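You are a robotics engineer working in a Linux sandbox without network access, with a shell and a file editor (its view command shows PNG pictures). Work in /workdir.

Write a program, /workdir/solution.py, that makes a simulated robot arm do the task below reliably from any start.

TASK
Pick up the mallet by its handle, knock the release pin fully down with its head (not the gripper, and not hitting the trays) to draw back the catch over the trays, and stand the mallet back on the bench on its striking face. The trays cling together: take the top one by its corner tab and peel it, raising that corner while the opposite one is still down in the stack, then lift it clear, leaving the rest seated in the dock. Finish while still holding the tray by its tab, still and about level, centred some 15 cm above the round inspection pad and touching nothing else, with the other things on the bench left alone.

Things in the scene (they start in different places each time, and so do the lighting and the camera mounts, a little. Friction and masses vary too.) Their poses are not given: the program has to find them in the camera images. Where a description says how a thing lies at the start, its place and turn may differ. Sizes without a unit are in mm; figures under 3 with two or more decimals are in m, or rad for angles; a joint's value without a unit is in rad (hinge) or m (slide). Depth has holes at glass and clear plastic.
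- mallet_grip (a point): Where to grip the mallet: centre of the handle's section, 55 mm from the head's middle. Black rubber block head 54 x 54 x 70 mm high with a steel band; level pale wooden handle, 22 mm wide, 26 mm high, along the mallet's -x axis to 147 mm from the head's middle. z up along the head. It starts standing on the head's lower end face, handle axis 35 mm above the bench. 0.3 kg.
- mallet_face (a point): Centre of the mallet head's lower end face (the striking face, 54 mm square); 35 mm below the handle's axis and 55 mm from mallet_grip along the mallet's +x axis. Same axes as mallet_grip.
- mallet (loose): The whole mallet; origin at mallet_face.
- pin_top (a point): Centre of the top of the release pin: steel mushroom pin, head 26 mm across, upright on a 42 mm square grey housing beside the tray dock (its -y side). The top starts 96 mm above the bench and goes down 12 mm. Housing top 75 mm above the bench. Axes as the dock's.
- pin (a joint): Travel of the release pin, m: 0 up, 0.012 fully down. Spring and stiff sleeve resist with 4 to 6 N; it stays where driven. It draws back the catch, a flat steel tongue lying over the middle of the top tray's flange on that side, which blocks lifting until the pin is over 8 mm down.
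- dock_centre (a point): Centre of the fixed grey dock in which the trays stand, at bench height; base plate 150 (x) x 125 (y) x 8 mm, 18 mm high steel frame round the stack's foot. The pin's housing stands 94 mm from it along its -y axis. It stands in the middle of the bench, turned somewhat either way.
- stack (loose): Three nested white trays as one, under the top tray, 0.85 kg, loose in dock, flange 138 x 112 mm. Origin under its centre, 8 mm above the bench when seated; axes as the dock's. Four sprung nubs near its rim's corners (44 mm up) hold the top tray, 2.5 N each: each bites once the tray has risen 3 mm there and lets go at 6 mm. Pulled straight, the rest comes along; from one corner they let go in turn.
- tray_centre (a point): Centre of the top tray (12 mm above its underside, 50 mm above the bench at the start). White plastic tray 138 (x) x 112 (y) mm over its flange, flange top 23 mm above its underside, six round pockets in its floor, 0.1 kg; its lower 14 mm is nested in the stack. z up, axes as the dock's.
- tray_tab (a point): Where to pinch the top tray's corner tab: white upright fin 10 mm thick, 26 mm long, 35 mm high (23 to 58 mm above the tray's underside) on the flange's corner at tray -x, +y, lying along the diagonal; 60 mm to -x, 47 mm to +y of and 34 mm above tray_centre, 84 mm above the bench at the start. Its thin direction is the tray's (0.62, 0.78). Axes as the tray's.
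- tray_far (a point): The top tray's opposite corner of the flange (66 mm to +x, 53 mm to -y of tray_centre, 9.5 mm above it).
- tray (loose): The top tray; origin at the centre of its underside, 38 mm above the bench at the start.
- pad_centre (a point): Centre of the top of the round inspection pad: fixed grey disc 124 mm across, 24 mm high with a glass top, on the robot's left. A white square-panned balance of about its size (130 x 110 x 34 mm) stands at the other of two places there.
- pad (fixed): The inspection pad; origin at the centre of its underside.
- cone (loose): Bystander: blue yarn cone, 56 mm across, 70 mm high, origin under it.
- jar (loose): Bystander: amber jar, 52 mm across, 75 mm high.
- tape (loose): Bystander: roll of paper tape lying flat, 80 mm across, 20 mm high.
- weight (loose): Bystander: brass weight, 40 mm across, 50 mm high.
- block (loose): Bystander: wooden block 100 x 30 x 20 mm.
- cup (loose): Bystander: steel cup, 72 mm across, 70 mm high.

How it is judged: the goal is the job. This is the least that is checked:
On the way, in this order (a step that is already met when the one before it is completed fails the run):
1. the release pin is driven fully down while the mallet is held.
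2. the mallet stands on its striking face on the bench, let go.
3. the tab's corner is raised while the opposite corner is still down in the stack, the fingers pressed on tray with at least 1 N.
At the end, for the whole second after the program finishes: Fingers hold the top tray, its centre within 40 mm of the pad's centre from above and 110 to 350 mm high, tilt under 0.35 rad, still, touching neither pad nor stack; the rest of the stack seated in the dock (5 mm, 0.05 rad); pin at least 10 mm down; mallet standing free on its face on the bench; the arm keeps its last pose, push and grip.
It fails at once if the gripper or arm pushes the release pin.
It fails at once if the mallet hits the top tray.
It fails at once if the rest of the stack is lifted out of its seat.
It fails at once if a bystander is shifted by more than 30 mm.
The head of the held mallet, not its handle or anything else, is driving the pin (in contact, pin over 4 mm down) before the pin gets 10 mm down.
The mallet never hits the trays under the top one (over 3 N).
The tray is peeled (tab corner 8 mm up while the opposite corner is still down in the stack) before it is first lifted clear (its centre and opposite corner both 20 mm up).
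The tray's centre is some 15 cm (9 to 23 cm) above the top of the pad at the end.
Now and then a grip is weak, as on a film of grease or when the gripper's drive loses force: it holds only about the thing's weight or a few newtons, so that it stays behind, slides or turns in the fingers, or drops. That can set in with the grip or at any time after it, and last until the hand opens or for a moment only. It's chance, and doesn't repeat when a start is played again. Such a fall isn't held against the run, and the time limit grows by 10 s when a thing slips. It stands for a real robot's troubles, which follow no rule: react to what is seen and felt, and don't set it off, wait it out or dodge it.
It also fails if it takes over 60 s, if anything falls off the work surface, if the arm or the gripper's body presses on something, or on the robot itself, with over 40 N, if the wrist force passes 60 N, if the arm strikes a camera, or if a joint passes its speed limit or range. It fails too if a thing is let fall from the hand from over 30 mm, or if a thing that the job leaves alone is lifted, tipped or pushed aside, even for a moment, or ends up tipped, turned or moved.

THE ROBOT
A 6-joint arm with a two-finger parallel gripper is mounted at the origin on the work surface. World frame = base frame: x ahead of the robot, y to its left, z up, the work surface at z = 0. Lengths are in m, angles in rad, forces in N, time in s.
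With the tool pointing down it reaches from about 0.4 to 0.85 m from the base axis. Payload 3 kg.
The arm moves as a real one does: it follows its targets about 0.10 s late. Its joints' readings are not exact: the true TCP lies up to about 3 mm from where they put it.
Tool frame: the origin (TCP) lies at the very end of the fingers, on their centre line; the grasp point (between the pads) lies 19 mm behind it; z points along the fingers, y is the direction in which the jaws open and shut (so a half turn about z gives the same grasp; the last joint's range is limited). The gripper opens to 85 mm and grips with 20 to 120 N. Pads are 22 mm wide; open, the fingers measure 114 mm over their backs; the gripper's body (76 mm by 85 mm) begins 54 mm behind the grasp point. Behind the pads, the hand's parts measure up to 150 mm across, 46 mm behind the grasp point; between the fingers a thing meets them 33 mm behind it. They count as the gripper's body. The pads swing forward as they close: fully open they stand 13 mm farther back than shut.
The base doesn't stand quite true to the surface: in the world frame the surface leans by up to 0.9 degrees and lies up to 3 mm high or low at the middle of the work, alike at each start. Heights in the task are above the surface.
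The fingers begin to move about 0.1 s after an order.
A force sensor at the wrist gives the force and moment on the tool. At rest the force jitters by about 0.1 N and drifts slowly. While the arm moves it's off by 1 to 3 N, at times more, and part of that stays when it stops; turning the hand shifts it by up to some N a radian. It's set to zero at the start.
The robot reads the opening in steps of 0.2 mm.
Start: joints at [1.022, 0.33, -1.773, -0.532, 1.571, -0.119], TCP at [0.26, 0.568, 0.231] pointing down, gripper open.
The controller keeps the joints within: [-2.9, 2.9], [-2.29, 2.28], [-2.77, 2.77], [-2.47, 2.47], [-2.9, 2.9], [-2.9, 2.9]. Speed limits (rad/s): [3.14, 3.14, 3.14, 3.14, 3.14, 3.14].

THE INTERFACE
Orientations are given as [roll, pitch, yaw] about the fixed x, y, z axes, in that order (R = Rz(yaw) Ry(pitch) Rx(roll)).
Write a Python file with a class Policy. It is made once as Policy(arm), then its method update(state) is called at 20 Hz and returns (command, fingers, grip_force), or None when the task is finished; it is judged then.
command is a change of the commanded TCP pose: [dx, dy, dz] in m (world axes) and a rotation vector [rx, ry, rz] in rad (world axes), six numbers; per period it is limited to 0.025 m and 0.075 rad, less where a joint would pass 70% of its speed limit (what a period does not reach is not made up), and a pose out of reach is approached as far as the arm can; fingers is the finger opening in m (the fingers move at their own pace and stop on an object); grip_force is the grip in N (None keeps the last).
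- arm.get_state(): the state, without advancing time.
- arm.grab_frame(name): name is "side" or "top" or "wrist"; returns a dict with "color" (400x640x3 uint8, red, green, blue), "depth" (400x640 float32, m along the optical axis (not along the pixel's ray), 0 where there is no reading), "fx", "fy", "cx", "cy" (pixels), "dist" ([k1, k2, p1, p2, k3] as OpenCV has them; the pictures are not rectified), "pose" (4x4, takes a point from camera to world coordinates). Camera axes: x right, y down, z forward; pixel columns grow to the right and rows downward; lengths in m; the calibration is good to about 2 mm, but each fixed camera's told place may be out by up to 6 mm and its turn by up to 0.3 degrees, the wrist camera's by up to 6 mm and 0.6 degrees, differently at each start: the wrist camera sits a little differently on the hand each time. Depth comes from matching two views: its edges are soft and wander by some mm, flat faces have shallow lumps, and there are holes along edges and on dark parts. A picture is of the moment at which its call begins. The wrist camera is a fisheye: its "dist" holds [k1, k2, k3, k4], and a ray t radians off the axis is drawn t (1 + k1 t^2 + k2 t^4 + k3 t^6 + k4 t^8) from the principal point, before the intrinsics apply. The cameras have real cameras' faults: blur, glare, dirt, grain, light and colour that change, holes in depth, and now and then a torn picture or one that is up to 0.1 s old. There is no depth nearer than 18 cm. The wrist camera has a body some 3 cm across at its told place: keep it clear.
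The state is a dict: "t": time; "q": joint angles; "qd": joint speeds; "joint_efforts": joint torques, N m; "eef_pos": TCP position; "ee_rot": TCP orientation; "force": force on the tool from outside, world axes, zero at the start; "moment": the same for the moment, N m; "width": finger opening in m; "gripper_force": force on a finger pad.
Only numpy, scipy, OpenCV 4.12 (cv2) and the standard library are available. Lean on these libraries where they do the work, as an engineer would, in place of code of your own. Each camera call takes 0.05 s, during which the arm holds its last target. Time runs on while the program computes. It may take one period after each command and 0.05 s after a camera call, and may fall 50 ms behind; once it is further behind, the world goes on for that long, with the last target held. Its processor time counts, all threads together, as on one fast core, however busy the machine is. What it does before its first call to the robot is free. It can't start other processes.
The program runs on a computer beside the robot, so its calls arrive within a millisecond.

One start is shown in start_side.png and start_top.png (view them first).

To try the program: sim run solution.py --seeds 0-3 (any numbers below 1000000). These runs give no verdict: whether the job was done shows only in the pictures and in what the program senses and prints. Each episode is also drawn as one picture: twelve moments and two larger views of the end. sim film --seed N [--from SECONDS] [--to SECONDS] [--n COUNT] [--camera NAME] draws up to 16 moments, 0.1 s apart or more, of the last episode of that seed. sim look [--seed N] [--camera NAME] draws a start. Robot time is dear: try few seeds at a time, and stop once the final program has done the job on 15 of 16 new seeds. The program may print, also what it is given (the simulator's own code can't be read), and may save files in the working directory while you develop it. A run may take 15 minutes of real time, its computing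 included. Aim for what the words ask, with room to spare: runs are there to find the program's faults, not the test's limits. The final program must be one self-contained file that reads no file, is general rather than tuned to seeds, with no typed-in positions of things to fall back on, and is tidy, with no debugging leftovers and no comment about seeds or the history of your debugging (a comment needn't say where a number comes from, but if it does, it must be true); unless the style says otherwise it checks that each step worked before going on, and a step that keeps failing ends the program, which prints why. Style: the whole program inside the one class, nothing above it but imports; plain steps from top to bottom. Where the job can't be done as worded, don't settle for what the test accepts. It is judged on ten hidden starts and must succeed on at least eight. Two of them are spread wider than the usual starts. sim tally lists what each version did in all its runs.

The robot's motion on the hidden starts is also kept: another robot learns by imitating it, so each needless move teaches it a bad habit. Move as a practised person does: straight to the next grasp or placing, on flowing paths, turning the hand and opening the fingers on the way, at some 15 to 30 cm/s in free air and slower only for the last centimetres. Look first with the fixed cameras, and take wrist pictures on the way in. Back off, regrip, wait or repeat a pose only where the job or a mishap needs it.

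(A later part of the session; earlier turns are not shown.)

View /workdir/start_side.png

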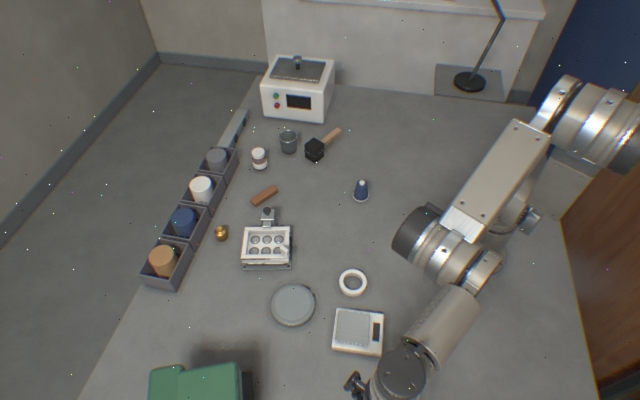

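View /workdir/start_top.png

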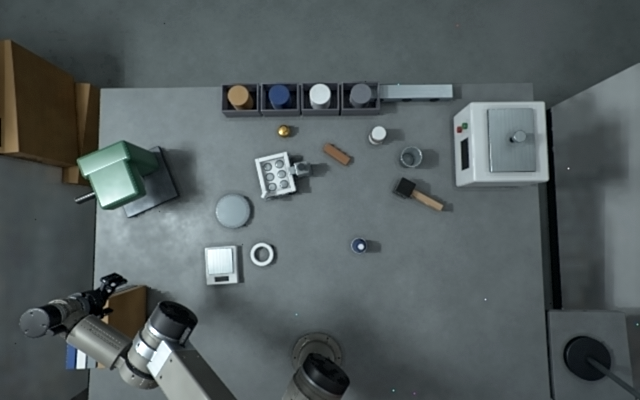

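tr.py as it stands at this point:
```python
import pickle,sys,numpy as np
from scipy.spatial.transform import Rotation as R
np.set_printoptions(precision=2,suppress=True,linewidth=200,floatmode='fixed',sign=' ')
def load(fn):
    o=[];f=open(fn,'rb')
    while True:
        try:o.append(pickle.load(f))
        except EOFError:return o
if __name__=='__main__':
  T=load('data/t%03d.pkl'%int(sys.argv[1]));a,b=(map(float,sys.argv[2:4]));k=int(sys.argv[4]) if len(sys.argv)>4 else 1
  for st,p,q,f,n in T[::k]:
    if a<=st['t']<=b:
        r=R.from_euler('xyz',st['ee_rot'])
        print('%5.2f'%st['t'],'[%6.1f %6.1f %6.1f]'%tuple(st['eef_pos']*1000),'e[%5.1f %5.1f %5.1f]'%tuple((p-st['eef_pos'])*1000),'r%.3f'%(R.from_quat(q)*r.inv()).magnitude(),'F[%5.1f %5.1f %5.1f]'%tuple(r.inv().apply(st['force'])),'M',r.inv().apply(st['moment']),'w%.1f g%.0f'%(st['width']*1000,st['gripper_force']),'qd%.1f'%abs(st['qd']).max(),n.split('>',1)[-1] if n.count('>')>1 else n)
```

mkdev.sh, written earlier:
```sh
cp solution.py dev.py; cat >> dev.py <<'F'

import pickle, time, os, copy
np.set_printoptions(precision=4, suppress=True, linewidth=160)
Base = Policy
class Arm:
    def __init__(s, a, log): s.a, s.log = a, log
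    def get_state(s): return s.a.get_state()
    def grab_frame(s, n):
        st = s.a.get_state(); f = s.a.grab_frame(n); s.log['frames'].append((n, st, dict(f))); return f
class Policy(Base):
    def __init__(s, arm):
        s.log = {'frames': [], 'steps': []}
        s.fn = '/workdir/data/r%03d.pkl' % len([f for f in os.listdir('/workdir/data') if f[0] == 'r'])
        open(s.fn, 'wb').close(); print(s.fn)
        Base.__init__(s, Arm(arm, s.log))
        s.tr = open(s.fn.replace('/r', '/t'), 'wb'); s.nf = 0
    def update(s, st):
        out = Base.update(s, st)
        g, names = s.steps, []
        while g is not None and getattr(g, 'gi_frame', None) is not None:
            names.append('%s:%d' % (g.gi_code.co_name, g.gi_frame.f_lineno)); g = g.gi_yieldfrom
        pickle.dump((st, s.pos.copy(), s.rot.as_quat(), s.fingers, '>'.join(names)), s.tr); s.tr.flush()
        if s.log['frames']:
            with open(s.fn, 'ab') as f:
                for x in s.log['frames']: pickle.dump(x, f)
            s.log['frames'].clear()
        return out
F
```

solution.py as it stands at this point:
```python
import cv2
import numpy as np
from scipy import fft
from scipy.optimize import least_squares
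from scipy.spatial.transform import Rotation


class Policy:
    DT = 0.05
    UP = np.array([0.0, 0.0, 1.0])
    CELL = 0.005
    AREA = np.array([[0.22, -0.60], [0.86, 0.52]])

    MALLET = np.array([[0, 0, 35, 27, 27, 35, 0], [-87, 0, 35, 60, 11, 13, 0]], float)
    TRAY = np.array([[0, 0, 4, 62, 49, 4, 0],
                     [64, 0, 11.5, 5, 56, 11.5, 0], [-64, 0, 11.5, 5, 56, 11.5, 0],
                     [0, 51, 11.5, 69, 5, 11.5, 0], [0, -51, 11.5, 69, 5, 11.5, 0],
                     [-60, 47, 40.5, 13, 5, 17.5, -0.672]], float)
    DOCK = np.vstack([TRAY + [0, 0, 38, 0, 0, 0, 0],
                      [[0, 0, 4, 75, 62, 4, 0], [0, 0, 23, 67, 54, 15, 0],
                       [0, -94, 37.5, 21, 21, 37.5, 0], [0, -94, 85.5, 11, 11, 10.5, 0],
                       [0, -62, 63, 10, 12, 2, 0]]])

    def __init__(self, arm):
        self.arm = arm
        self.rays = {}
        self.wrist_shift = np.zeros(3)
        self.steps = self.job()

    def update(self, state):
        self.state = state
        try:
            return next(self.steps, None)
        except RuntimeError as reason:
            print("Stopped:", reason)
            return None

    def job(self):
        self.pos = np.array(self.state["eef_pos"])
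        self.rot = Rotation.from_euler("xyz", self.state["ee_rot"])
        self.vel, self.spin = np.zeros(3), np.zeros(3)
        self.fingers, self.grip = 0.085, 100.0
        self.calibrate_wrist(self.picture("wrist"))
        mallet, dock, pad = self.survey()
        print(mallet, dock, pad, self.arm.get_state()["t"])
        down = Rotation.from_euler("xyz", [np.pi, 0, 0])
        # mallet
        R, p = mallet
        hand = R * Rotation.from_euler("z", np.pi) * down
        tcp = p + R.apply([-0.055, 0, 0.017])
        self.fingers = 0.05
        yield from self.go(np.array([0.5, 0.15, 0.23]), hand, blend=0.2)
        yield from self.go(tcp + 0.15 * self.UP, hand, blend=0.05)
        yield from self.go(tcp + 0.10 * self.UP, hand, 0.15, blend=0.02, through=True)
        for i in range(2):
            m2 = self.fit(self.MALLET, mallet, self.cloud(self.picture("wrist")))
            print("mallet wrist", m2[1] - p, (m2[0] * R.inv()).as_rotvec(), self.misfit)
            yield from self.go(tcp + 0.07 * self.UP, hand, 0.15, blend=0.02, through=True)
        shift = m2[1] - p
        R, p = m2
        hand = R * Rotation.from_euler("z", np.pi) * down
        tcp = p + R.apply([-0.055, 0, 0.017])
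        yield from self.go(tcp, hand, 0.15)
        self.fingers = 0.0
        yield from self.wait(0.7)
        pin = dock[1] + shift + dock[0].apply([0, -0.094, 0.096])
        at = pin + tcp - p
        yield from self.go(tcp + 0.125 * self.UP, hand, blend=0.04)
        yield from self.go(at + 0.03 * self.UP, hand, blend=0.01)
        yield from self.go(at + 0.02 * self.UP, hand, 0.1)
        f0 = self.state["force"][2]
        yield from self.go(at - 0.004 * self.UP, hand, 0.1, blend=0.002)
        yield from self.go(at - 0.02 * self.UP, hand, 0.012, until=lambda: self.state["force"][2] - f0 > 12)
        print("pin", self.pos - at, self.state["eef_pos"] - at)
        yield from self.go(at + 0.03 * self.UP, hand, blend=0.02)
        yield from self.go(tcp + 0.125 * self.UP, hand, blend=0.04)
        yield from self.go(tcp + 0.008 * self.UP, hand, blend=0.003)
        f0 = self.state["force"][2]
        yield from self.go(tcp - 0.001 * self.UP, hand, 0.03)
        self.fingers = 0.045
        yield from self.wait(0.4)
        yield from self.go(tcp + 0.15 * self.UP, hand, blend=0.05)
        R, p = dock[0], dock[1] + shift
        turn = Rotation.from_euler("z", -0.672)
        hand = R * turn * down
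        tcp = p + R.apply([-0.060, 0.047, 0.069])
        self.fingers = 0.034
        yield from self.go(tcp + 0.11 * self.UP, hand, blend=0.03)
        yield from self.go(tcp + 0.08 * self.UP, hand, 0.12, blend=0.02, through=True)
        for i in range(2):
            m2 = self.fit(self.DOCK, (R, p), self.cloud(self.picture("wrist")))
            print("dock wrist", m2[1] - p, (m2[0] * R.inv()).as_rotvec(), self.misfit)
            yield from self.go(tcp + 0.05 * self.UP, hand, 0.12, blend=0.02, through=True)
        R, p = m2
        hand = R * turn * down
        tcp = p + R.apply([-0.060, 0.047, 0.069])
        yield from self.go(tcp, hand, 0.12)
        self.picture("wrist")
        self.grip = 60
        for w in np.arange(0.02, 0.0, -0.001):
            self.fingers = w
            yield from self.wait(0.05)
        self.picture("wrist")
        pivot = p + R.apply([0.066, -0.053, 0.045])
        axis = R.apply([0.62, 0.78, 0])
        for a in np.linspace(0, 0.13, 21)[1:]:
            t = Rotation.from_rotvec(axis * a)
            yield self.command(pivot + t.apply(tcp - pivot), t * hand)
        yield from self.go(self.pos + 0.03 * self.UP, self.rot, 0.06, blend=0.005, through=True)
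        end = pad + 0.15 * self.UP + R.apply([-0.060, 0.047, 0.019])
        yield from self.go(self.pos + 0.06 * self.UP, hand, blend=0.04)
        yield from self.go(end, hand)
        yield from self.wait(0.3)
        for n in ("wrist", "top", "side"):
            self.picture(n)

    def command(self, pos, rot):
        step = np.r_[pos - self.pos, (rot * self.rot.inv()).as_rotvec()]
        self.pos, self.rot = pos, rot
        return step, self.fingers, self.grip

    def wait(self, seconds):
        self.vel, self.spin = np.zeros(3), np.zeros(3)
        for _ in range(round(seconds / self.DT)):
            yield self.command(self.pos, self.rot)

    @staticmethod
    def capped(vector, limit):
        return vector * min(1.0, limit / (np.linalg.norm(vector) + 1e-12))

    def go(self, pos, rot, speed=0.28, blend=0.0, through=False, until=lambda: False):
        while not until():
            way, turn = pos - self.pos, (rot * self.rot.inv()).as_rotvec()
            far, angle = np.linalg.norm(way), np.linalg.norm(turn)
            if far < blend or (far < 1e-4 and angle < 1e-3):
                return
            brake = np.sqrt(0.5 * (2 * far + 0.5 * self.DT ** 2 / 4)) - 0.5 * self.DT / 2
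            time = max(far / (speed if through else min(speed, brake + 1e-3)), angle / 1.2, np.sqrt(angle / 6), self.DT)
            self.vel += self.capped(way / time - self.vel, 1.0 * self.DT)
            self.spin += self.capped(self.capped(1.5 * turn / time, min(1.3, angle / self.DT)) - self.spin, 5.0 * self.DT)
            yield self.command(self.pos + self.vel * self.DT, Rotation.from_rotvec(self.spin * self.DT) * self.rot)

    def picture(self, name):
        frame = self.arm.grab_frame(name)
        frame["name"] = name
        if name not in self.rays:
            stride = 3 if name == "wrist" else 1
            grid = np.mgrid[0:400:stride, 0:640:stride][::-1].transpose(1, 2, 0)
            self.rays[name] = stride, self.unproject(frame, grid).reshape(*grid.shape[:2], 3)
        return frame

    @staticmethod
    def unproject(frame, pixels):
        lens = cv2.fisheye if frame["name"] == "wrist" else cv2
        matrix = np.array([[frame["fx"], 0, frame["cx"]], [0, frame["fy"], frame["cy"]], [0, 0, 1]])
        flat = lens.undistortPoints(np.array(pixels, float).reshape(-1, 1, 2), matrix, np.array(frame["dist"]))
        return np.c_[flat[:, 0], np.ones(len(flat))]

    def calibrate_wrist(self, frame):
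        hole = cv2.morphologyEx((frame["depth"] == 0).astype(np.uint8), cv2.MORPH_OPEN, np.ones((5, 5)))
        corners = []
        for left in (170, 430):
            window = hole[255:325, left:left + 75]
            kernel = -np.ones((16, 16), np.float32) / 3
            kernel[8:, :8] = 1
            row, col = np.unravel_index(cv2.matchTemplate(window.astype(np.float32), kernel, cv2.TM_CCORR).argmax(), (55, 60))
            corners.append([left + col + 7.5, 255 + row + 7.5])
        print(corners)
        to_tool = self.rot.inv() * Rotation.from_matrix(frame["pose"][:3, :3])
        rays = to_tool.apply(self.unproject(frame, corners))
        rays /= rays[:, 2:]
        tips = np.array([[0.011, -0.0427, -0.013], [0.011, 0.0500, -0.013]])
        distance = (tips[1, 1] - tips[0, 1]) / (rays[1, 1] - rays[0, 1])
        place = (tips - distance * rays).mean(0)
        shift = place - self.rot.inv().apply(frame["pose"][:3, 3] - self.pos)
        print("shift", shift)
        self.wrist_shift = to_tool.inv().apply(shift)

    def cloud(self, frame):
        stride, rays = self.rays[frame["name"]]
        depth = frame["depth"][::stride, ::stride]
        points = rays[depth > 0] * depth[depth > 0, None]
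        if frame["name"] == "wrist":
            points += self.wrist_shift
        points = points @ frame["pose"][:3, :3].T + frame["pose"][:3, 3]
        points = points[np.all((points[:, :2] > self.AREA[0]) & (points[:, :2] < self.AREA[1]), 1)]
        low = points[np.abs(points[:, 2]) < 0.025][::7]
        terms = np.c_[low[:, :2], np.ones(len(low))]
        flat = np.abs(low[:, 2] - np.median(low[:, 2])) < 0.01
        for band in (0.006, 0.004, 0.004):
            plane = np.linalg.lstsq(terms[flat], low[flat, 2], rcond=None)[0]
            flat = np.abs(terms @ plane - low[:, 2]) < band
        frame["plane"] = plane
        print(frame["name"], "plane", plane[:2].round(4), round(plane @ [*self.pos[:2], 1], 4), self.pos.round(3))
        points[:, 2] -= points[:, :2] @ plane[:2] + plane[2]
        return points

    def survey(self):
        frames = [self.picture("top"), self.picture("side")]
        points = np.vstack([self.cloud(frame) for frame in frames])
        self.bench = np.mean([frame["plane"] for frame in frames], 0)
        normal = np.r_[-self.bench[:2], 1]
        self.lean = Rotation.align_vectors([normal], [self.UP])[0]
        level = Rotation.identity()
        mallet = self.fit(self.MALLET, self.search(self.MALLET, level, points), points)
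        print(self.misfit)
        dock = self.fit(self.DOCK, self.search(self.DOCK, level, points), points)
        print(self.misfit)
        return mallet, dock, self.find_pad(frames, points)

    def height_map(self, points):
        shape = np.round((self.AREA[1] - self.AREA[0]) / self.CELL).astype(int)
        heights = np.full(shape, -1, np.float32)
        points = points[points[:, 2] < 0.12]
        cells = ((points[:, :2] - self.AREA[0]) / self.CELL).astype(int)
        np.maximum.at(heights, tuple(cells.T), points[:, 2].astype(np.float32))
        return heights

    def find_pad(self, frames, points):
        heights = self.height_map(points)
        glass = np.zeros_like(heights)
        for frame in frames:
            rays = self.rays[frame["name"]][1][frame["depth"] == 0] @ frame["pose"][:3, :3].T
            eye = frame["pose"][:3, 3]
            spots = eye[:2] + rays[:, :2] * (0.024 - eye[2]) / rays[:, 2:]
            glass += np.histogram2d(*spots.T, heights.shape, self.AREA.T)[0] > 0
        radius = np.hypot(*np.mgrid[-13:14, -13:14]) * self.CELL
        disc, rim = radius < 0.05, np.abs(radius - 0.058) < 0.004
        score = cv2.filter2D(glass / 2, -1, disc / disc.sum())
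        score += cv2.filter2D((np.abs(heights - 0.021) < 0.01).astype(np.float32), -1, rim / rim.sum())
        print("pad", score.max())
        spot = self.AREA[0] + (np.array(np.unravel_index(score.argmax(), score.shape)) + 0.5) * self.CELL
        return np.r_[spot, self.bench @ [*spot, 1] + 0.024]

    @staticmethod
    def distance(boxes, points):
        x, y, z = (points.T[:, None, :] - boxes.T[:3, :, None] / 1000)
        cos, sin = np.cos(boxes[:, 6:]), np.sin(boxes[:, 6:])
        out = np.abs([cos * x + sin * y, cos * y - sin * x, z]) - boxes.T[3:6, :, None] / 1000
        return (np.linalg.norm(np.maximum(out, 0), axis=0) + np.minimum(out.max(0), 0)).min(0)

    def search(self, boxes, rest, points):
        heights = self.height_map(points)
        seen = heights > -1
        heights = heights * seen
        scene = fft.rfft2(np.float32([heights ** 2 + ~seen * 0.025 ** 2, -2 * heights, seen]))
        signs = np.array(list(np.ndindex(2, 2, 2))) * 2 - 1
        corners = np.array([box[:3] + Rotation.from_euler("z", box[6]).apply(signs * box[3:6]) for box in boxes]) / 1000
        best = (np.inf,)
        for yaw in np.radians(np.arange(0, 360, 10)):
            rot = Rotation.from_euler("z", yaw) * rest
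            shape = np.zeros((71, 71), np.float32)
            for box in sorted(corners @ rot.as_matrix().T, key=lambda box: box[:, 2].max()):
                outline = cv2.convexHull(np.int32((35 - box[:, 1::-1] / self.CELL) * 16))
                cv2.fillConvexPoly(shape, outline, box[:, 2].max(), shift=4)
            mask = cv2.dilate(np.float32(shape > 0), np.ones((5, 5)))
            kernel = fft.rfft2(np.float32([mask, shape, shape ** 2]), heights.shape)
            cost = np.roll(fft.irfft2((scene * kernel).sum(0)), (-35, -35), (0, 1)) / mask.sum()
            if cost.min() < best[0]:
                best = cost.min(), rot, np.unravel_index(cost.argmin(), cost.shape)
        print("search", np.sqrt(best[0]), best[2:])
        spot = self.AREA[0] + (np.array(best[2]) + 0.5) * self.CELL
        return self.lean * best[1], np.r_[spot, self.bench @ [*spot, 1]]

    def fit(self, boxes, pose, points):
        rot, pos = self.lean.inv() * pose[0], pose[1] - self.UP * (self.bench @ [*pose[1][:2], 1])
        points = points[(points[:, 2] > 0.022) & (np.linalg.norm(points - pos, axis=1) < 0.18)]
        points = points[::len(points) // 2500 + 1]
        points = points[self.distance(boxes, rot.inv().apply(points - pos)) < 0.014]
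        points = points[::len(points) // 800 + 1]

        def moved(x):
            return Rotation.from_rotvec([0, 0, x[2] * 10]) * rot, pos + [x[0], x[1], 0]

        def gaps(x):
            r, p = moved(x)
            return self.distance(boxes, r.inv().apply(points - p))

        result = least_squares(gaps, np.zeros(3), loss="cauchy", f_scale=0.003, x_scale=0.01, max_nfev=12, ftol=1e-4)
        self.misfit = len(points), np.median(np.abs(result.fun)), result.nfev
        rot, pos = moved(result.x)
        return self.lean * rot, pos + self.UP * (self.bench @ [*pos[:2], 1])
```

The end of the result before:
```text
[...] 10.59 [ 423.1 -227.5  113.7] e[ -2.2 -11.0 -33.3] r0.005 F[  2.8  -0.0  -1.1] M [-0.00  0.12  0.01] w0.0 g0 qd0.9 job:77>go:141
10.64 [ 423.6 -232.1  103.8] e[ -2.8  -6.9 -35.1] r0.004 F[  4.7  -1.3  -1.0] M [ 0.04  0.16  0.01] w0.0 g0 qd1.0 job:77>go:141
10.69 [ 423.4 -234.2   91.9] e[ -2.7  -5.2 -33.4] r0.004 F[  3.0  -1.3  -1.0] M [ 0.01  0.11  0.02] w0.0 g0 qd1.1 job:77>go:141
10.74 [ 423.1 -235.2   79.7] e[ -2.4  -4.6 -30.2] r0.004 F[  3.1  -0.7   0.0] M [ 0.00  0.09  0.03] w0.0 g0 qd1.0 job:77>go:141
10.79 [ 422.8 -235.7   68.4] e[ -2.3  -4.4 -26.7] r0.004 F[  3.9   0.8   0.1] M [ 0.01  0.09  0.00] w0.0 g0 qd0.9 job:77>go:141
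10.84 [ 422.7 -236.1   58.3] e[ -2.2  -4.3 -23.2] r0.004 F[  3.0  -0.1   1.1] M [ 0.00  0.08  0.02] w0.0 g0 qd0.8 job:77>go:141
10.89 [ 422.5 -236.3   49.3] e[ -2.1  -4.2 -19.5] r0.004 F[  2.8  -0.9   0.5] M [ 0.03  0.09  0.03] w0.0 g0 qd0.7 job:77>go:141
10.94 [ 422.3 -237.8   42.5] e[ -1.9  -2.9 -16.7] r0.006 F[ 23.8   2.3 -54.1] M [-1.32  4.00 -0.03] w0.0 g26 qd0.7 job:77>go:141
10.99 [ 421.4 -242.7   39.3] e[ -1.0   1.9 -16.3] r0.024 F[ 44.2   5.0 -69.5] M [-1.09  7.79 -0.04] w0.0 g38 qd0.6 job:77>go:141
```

```bash
cd /workdir; python3 - <<'E'
s=open('solution.py').read()
a=s.index('    def job(');b=s.index('    def picture(')
s=s[:a]+'''    def job(self):
        self.pos = np.array(self.state["eef_pos"])
        self.rot = Rotation.from_euler("xyz", self.state["ee_rot"])
        self.vel, self.spin = np.zeros(3), np.zeros(3)
        self.fingers, self.grip, self.held = 0.085, 100.0, 0
        self.calibrate_wrist(self.picture("wrist"))
        mallet, dock, pad = self.survey()
        try:
            yield from self.draft(mallet, dock, pad)
        except ValueError as e:
            print("SLIP", self.state["t"], e)
            self.held = 0
            yield from self.wait(0.8)
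        for n in ("wrist", "top", "side"):
            self.picture(n)

    def draft(self, mallet, dock, pad):
        down = Rotation.from_euler("xyz", [np.pi, 0, 0])
        R, p = mallet
        hand = R * Rotation.from_euler("z", np.pi) * down
        tcp = p + R.apply([-0.055, 0, 0.018])
        self.fingers = 0.048
        yield from self.go(tcp + 0.16 * self.UP, hand, blend=0.04)
        yield from self.go(tcp + 0.11 * self.UP, hand, 0.2, 0.15)
        m2 = self.fit(self.MALLET, mallet, self.cloud(self.picture("wrist")))
        print("mallet wrist", m2[1] - p, (m2[0] * R.inv()).as_rotvec(), self.misfit)
        shift = m2[1] - p
        R, p = m2
        hand = R * Rotation.from_euler("z", np.pi) * down
        tcp = p + R.apply([-0.055, 0, 0.018])
        yield from self.go(tcp, hand, 0.15)
        self.fingers = 0.0
        yield from self.wait(0.5)
        self.held = 0.022
        pin = dock[1] + shift + dock[0].apply([0, -0.094, 0.096])
        at = pin + tcp - p
        yield from self.go(tcp + 0.125 * self.UP, hand, blend=0.04)
        self.picture("wrist")
        yield from self.go(at + 0.03 * self.UP, hand, blend=0.02)
        self.picture("wrist")
        f0 = self.state["force"][2]
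        yield from self.go(at - 0.007 * self.UP, hand, 0.12, 0.015)
        yield from self.go(at - 0.02 * self.UP, hand, 0.015, until=lambda: self.state["force"][2] - f0 > 11)
        print("pin", self.state["t"], self.pos - at, self.state["eef_pos"] - at)
        self.vel *= 0
        yield from self.go(at + 0.035 * self.UP, hand, blend=0.02)
        yield from self.go(tcp + 0.125 * self.UP, hand, blend=0.04)
        yield from self.go(tcp + 0.003 * self.UP, hand, 0.25, 0.015)
        f0 = self.state["force"][2]
        yield from self.go(tcp - 0.004 * self.UP, hand, 0.015, until=lambda: self.state["force"][2] - f0 > 3)
        print("stand", self.state["t"], self.pos - tcp, self.state["eef_pos"] - tcp)
        self.held = 0
        self.fingers = 0.04
        yield from self.wait(0.25)
        yield from self.go(tcp + 0.11 * self.UP, hand, 0.28, 0.2)
        self.picture("wrist")
        R, p = dock[0], dock[1] + shift
        turn = Rotation.from_euler("z", -0.672)
        hand = R * turn * down
        tcp = p + R.apply([-0.060, 0.047, 0.069])
        self.fingers = 0.034
        yield from self.go(tcp + 0.11 * self.UP, hand, blend=0.03)
        for h in (0.08, 0.06):
            yield from self.go(tcp + h * self.UP, hand, 0.12, 0.1)
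            m2 = self.fit(self.DOCK, (R, p), self.cloud(self.picture("wrist")))
            print("dock wrist", m2[1] - p, (m2[0] * R.inv()).as_rotvec(), self.misfit)
        R, p = m2
        hand = R * turn * down
        tcp = p + R.apply([-0.060, 0.047, 0.069])
        yield from self.go(tcp, hand, 0.12)
        self.grip = 60
        self.fingers = 0.02
        yield from self.wait(0.2)
        self.picture("wrist")
        for w in np.arange(0.018, 0.006, -0.0015):
            self.fingers = w
            yield from self.wait(0.05)
        self.fingers = 0
        yield from self.wait(0.3)
        self.held = 0.01
        print("peel", self.state["t"])
        pivot = p + R.apply([0.066, -0.053, 0.045])
        axis = R.apply([0.62, 0.78, 0])
        for a in np.linspace(0, 0.13, 21)[1:]:
            t = Rotation.from_rotvec(axis * a)
            yield self.command(pivot + t.apply(tcp - pivot), t * hand)
        yield from self.go(self.pos + 0.025 * self.UP, self.rot, 0.06, 0.06)
        end = pad + 0.15 * self.UP + R.apply([-0.060, 0.047, 0.019])
        yield from self.go(self.pos + 0.06 * self.UP, hand, blend=0.04)
        yield from self.go(end, hand)
        yield from self.wait(0.3)

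    def command(self, pos, rot):
        if self.held and (self.state["width"] < self.held - 0.005 or self.state["gripper_force"] < 0.5 * self.grip):
            raise ValueError("grip")
        step = np.r_[pos - self.pos, (rot * self.rot.inv()).as_rotvec()]
        self.pos, self.rot = pos, rot
        return step, self.fingers, self.grip

    def wait(self, seconds):
        self.vel, self.spin = np.zeros(3), np.zeros(3)
        for _ in range(round(seconds / self.DT)):
            yield self.command(self.pos, self.rot)

    @staticmethod
    def capped(vector, limit):
        return vector * min(1.0, limit / (np.linalg.norm(vector) + 1e-12))

    def go(self, pos, rot, speed=0.28, arrive=0.0, blend=0.0, until=lambda: False):
        while not until():
            way, turn = pos - self.pos, (rot * self.rot.inv()).as_rotvec()
            far, angle = np.linalg.norm(way), np.linalg.norm(turn)
            if far < max(blend, arrive * self.DT) or (far < 1e-4 and angle < 1e-3):
                return
            pace = min(speed, max(np.sqrt(arrive ** 2 + far) - 0.0125, arrive, 0.01))
            time = max(far / pace, angle / 1.2, np.sqrt(angle / 6), self.DT)
            self.vel += self.capped(way / time - self.vel, 1.0 * self.DT)
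            self.spin += self.capped(self.capped(1.3 * turn / time, min(1.3, angle / self.DT)) - self.spin, 5.0 * self.DT)
            yield self.command(self.pos + self.vel * self.DT, Rotation.from_rotvec(self.spin * self.DT) * self.rot)

'''+s[b:]
s=s.replace("import cv2","import cv2",1)
open('solution.py','w').write(s)
E
sh mkdev.sh; sim run dev.py --seeds 1-2
```

```text
seed 1: ran (21.38 s, 0.38 s of it while the program computed)
  peaks (forces smoothed over 0.04 s; joint_speed as a share of its limit): {'wrist_N': 20.37, 'joint_speed': 0.23}
  printed:
    /workdir/data/r001.pkl
    [[np.float64(192.5), np.float64(282.5)], [np.float64(451.5), np.float64(280.5)]]
    shift [0.004  0.0022 0.0036]
    top plane [0.0104 0.01  ] -0.0017 [0.26  0.568 0.231]
    side plane [0.0092 0.0035] -0.0084 [0.26  0.568 0.231]
    search 0.017537262 ((np.int64(73), np.int64(56)),)
    (420, np.float64(0.0029448519296741554), 7)
    search 0.019264909 ((np.int64(76), np.int64(147)),)
    (575, np.float64(0.0022917350621835565), 9)
    pad 1.9055791
    wrist plane [0.0176 0.0129] -0.004 [ 0.606 -0.368  0.122]
    mallet wrist [ 0.0061 -0.0052  0.    ] [-0.0001 -0.0001  0.014 ] (705, np.float64(0.0005145167450140483), 9)
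    pin 8.9333 [-0.     -0.     -0.0143] [ 0.0006  0.0001 -0.0116]
    stand 11.6333 [ 0.      0.     -0.0008] [-0.0001  0.0004  0.0012]
    wrist plane [0.0102 0.0146] -0.0018 [0.535 0.15  0.148]
    dock wrist [-0.0031  0.0079  0.    ] [ 0.0002  0.0001 -0.018 ] (546, np.float64(0.00275453272403689), 6)
    wrist plane [0.0098 0.0149] -0.0019 [0.534 0.152 0.124]
    dock wrist [-0.0022  0.0075  0.    ] [ 0.0003  0.0002 -0.0299] (620, np.float64(0.0028518349925898308), 6)
    peel 16.6333
seed 2: ran (21.04 s, 0.34 s of it while the program computed)
  peaks (forces smoothed over 0.04 s; joint_speed as a share of its limit): {'wrist_N': 20.46, 'joint_speed': 0.22}
  printed:
    /workdir/data/r001.pkl
    [[np.float64(207.5), np.float64(284.5)], [np.float64(462.5), np.float64(284.5)]]
    shift [ 0.006  -0.0029  0.0022]
    top plane [0.0158 0.0058] 0.0018 [0.26  0.568 0.231]
    side plane [0.0172 0.0072] -0.0109 [0.26  0.568 0.231]
    search 0.017284863 ((np.int64(65), np.int64(54)),)
    (441, np.float64(0.002139352147446155), 6)
    search 0.016548721 ((np.int64(85), np.int64(139)),)
    (564, np.float64(0.002138428604493311), 7)
    pad 1.9513485
    wrist plane [0.0116 0.0104] -0.0053 [ 0.54  -0.383  0.125]
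    mallet wrist [-0.0071 -0.0012 -0.0001] [ 0.      0.     -0.0026] (718, np.float64(0.000558436048029686), 7)
    pin 8.7417 [-0.     -0.     -0.0143] [ 0.0006  0.     -0.0117]
    stand 11.2917 [ 0.  0. -0.] [-0.0004  0.0008  0.0016]
    wrist plane [0.0077 0.0084] -0.0019 [0.587 0.15  0.15 ]
    dock wrist [0.0012 0.0011 0.    ] [-0.     -0.      0.0012] (797, np.float64(0.0028140030901488526), 5)
    wrist plane [0.0077 0.0084] -0.0019 [0.587 0.151 0.132]
    dock wrist [0.0004 0.0013 0.    ] [ 0.0001  0.     -0.0041] (580, np.float64(0.002858828070312753), 4)
    peel 16.2917
seed 1 drawn, picture: /workdir/pics/film_5_1.png
seed 2 drawn, picture: /workdir/pics/film_5_2.png
2 run
```

View /workdir/pics/film_5_1.png

```bash
cd /workdir; python3 - <<'E'
s=open('mkdev.sh').read()
s=s.replace("""        s.fn = '/workdir/data/r%03d.pkl' % len([f for f in os.listdir('/workdir/data') if f[0] == 'r'])
        open(s.fn, 'wb').close(); print(s.fn)""","""        for i in range(1000):
            s.fn = '/workdir/data/r%03d.pkl' % i
            try: open(s.fn, 'xb').close(); break
            except OSError: pass
        print(s.fn)""")
open('mkdev.sh','w').write(s)
E
ls -la data; python3 tr.py 1 7.6 9.4; python3 tr.py 1 10.8 12; python3 tr.py 1 14.8 19.5
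```

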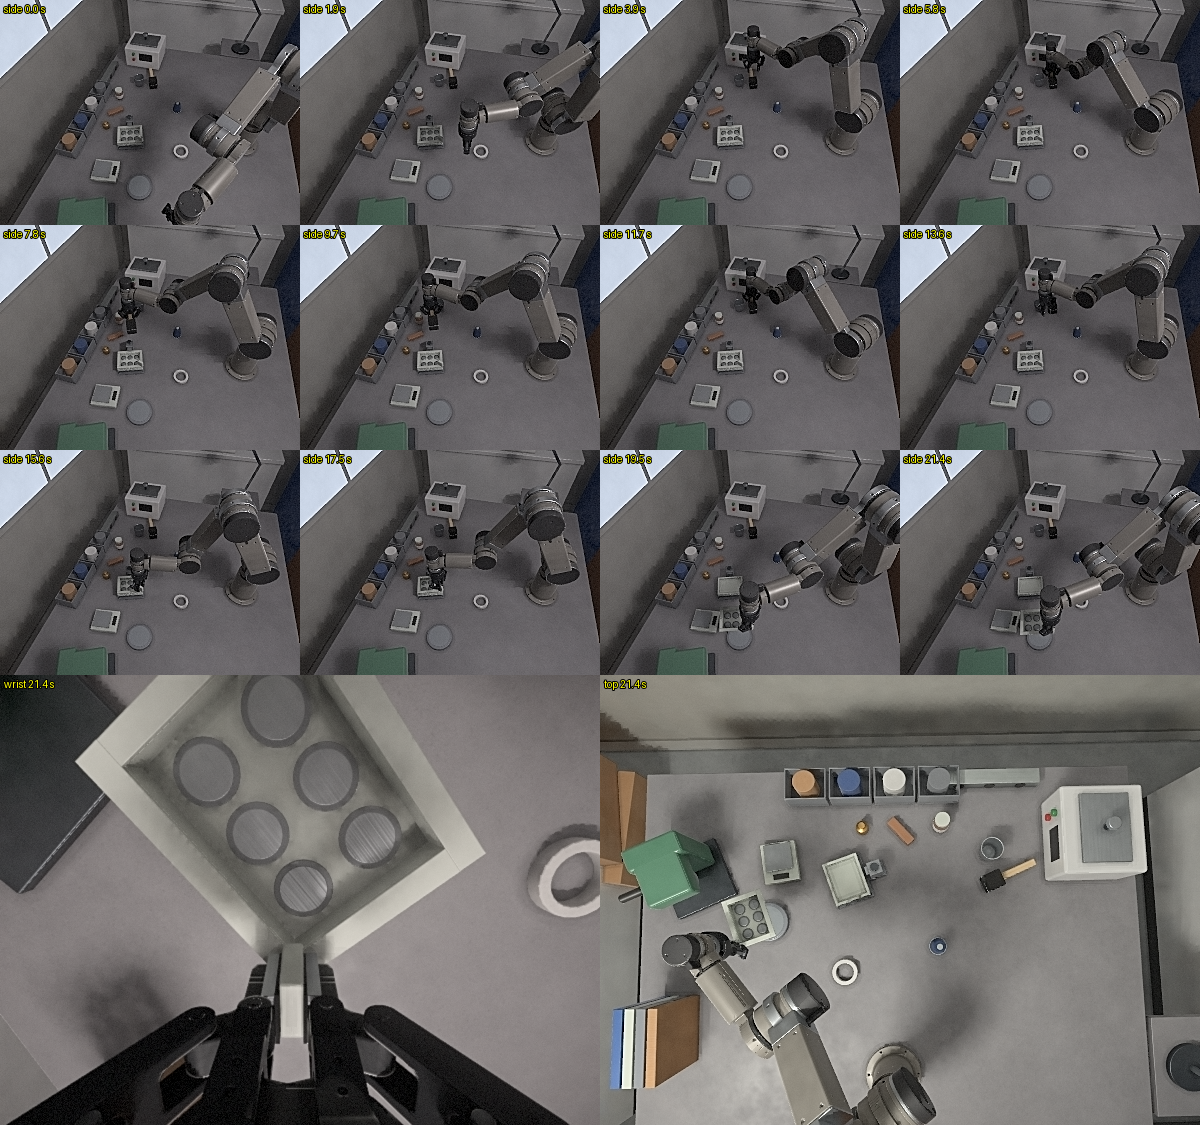

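```text
total 86300
drwxr-xr-x 2 agent agent     4096 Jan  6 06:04 .
drwxr-xr-x 4 agent agent     4096 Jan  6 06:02 ..
-rw-r--r-- 1 agent agent 16132230 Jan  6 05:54 p0_875.pkl
-rw-r--r-- 1 agent agent 16132230 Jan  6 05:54 p1_876.pkl
-rw-r--r-- 1 agent agent  8965883 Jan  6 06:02 r000.pkl
-rw-r--r-- 1 agent agent 46622576 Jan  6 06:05 r001.pkl
-rw-r--r-- 1 agent agent   173916 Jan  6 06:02 t000.pkl
-rw-r--r-- 1 agent agent   320942 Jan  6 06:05 t001.pkl
Traceback (most recent call last):
  File "/workdir/tr.py", line 10, in <module>
    T=load('data/t%03d.pkl'%int(sys.argv[1]));a,b=(map(float,sys.argv[2:4]));k=int(sys.argv[4]) if len(sys.argv)>4 else 1
  File "/workdir/tr.py", line 7, in load
    try:o.append(pickle.load(f))
                 ~~~~~~~~~~~^^^
MemoryError
Traceback (most recent call last):
  File "/workdir/tr.py", line 10, in <module>
    T=load('data/t%03d.pkl'%int(sys.argv[1]));a,b=(map(float,sys.argv[2:4]));k=int(sys.argv[4]) if len(sys.argv)>4 else 1
  File "/workdir/tr.py", line 7, in load
    try:o.append(pickle.load(f))
                 ~~~~~~~~~~~^^^
MemoryError
Traceback (most recent call last):
  File "/workdir/tr.py", line 10, in <module>
    T=load('data/t%03d.pkl'%int(sys.argv[1]));a,b=(map(float,sys.argv[2:4]));k=int(sys.argv[4]) if len(sys.argv)>4 else 1
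  File "/workdir/tr.py", line 7, in load
    try:o.append(pickle.load(f))
                 ~~~~~~~~~~~^^^
MemoryError
```

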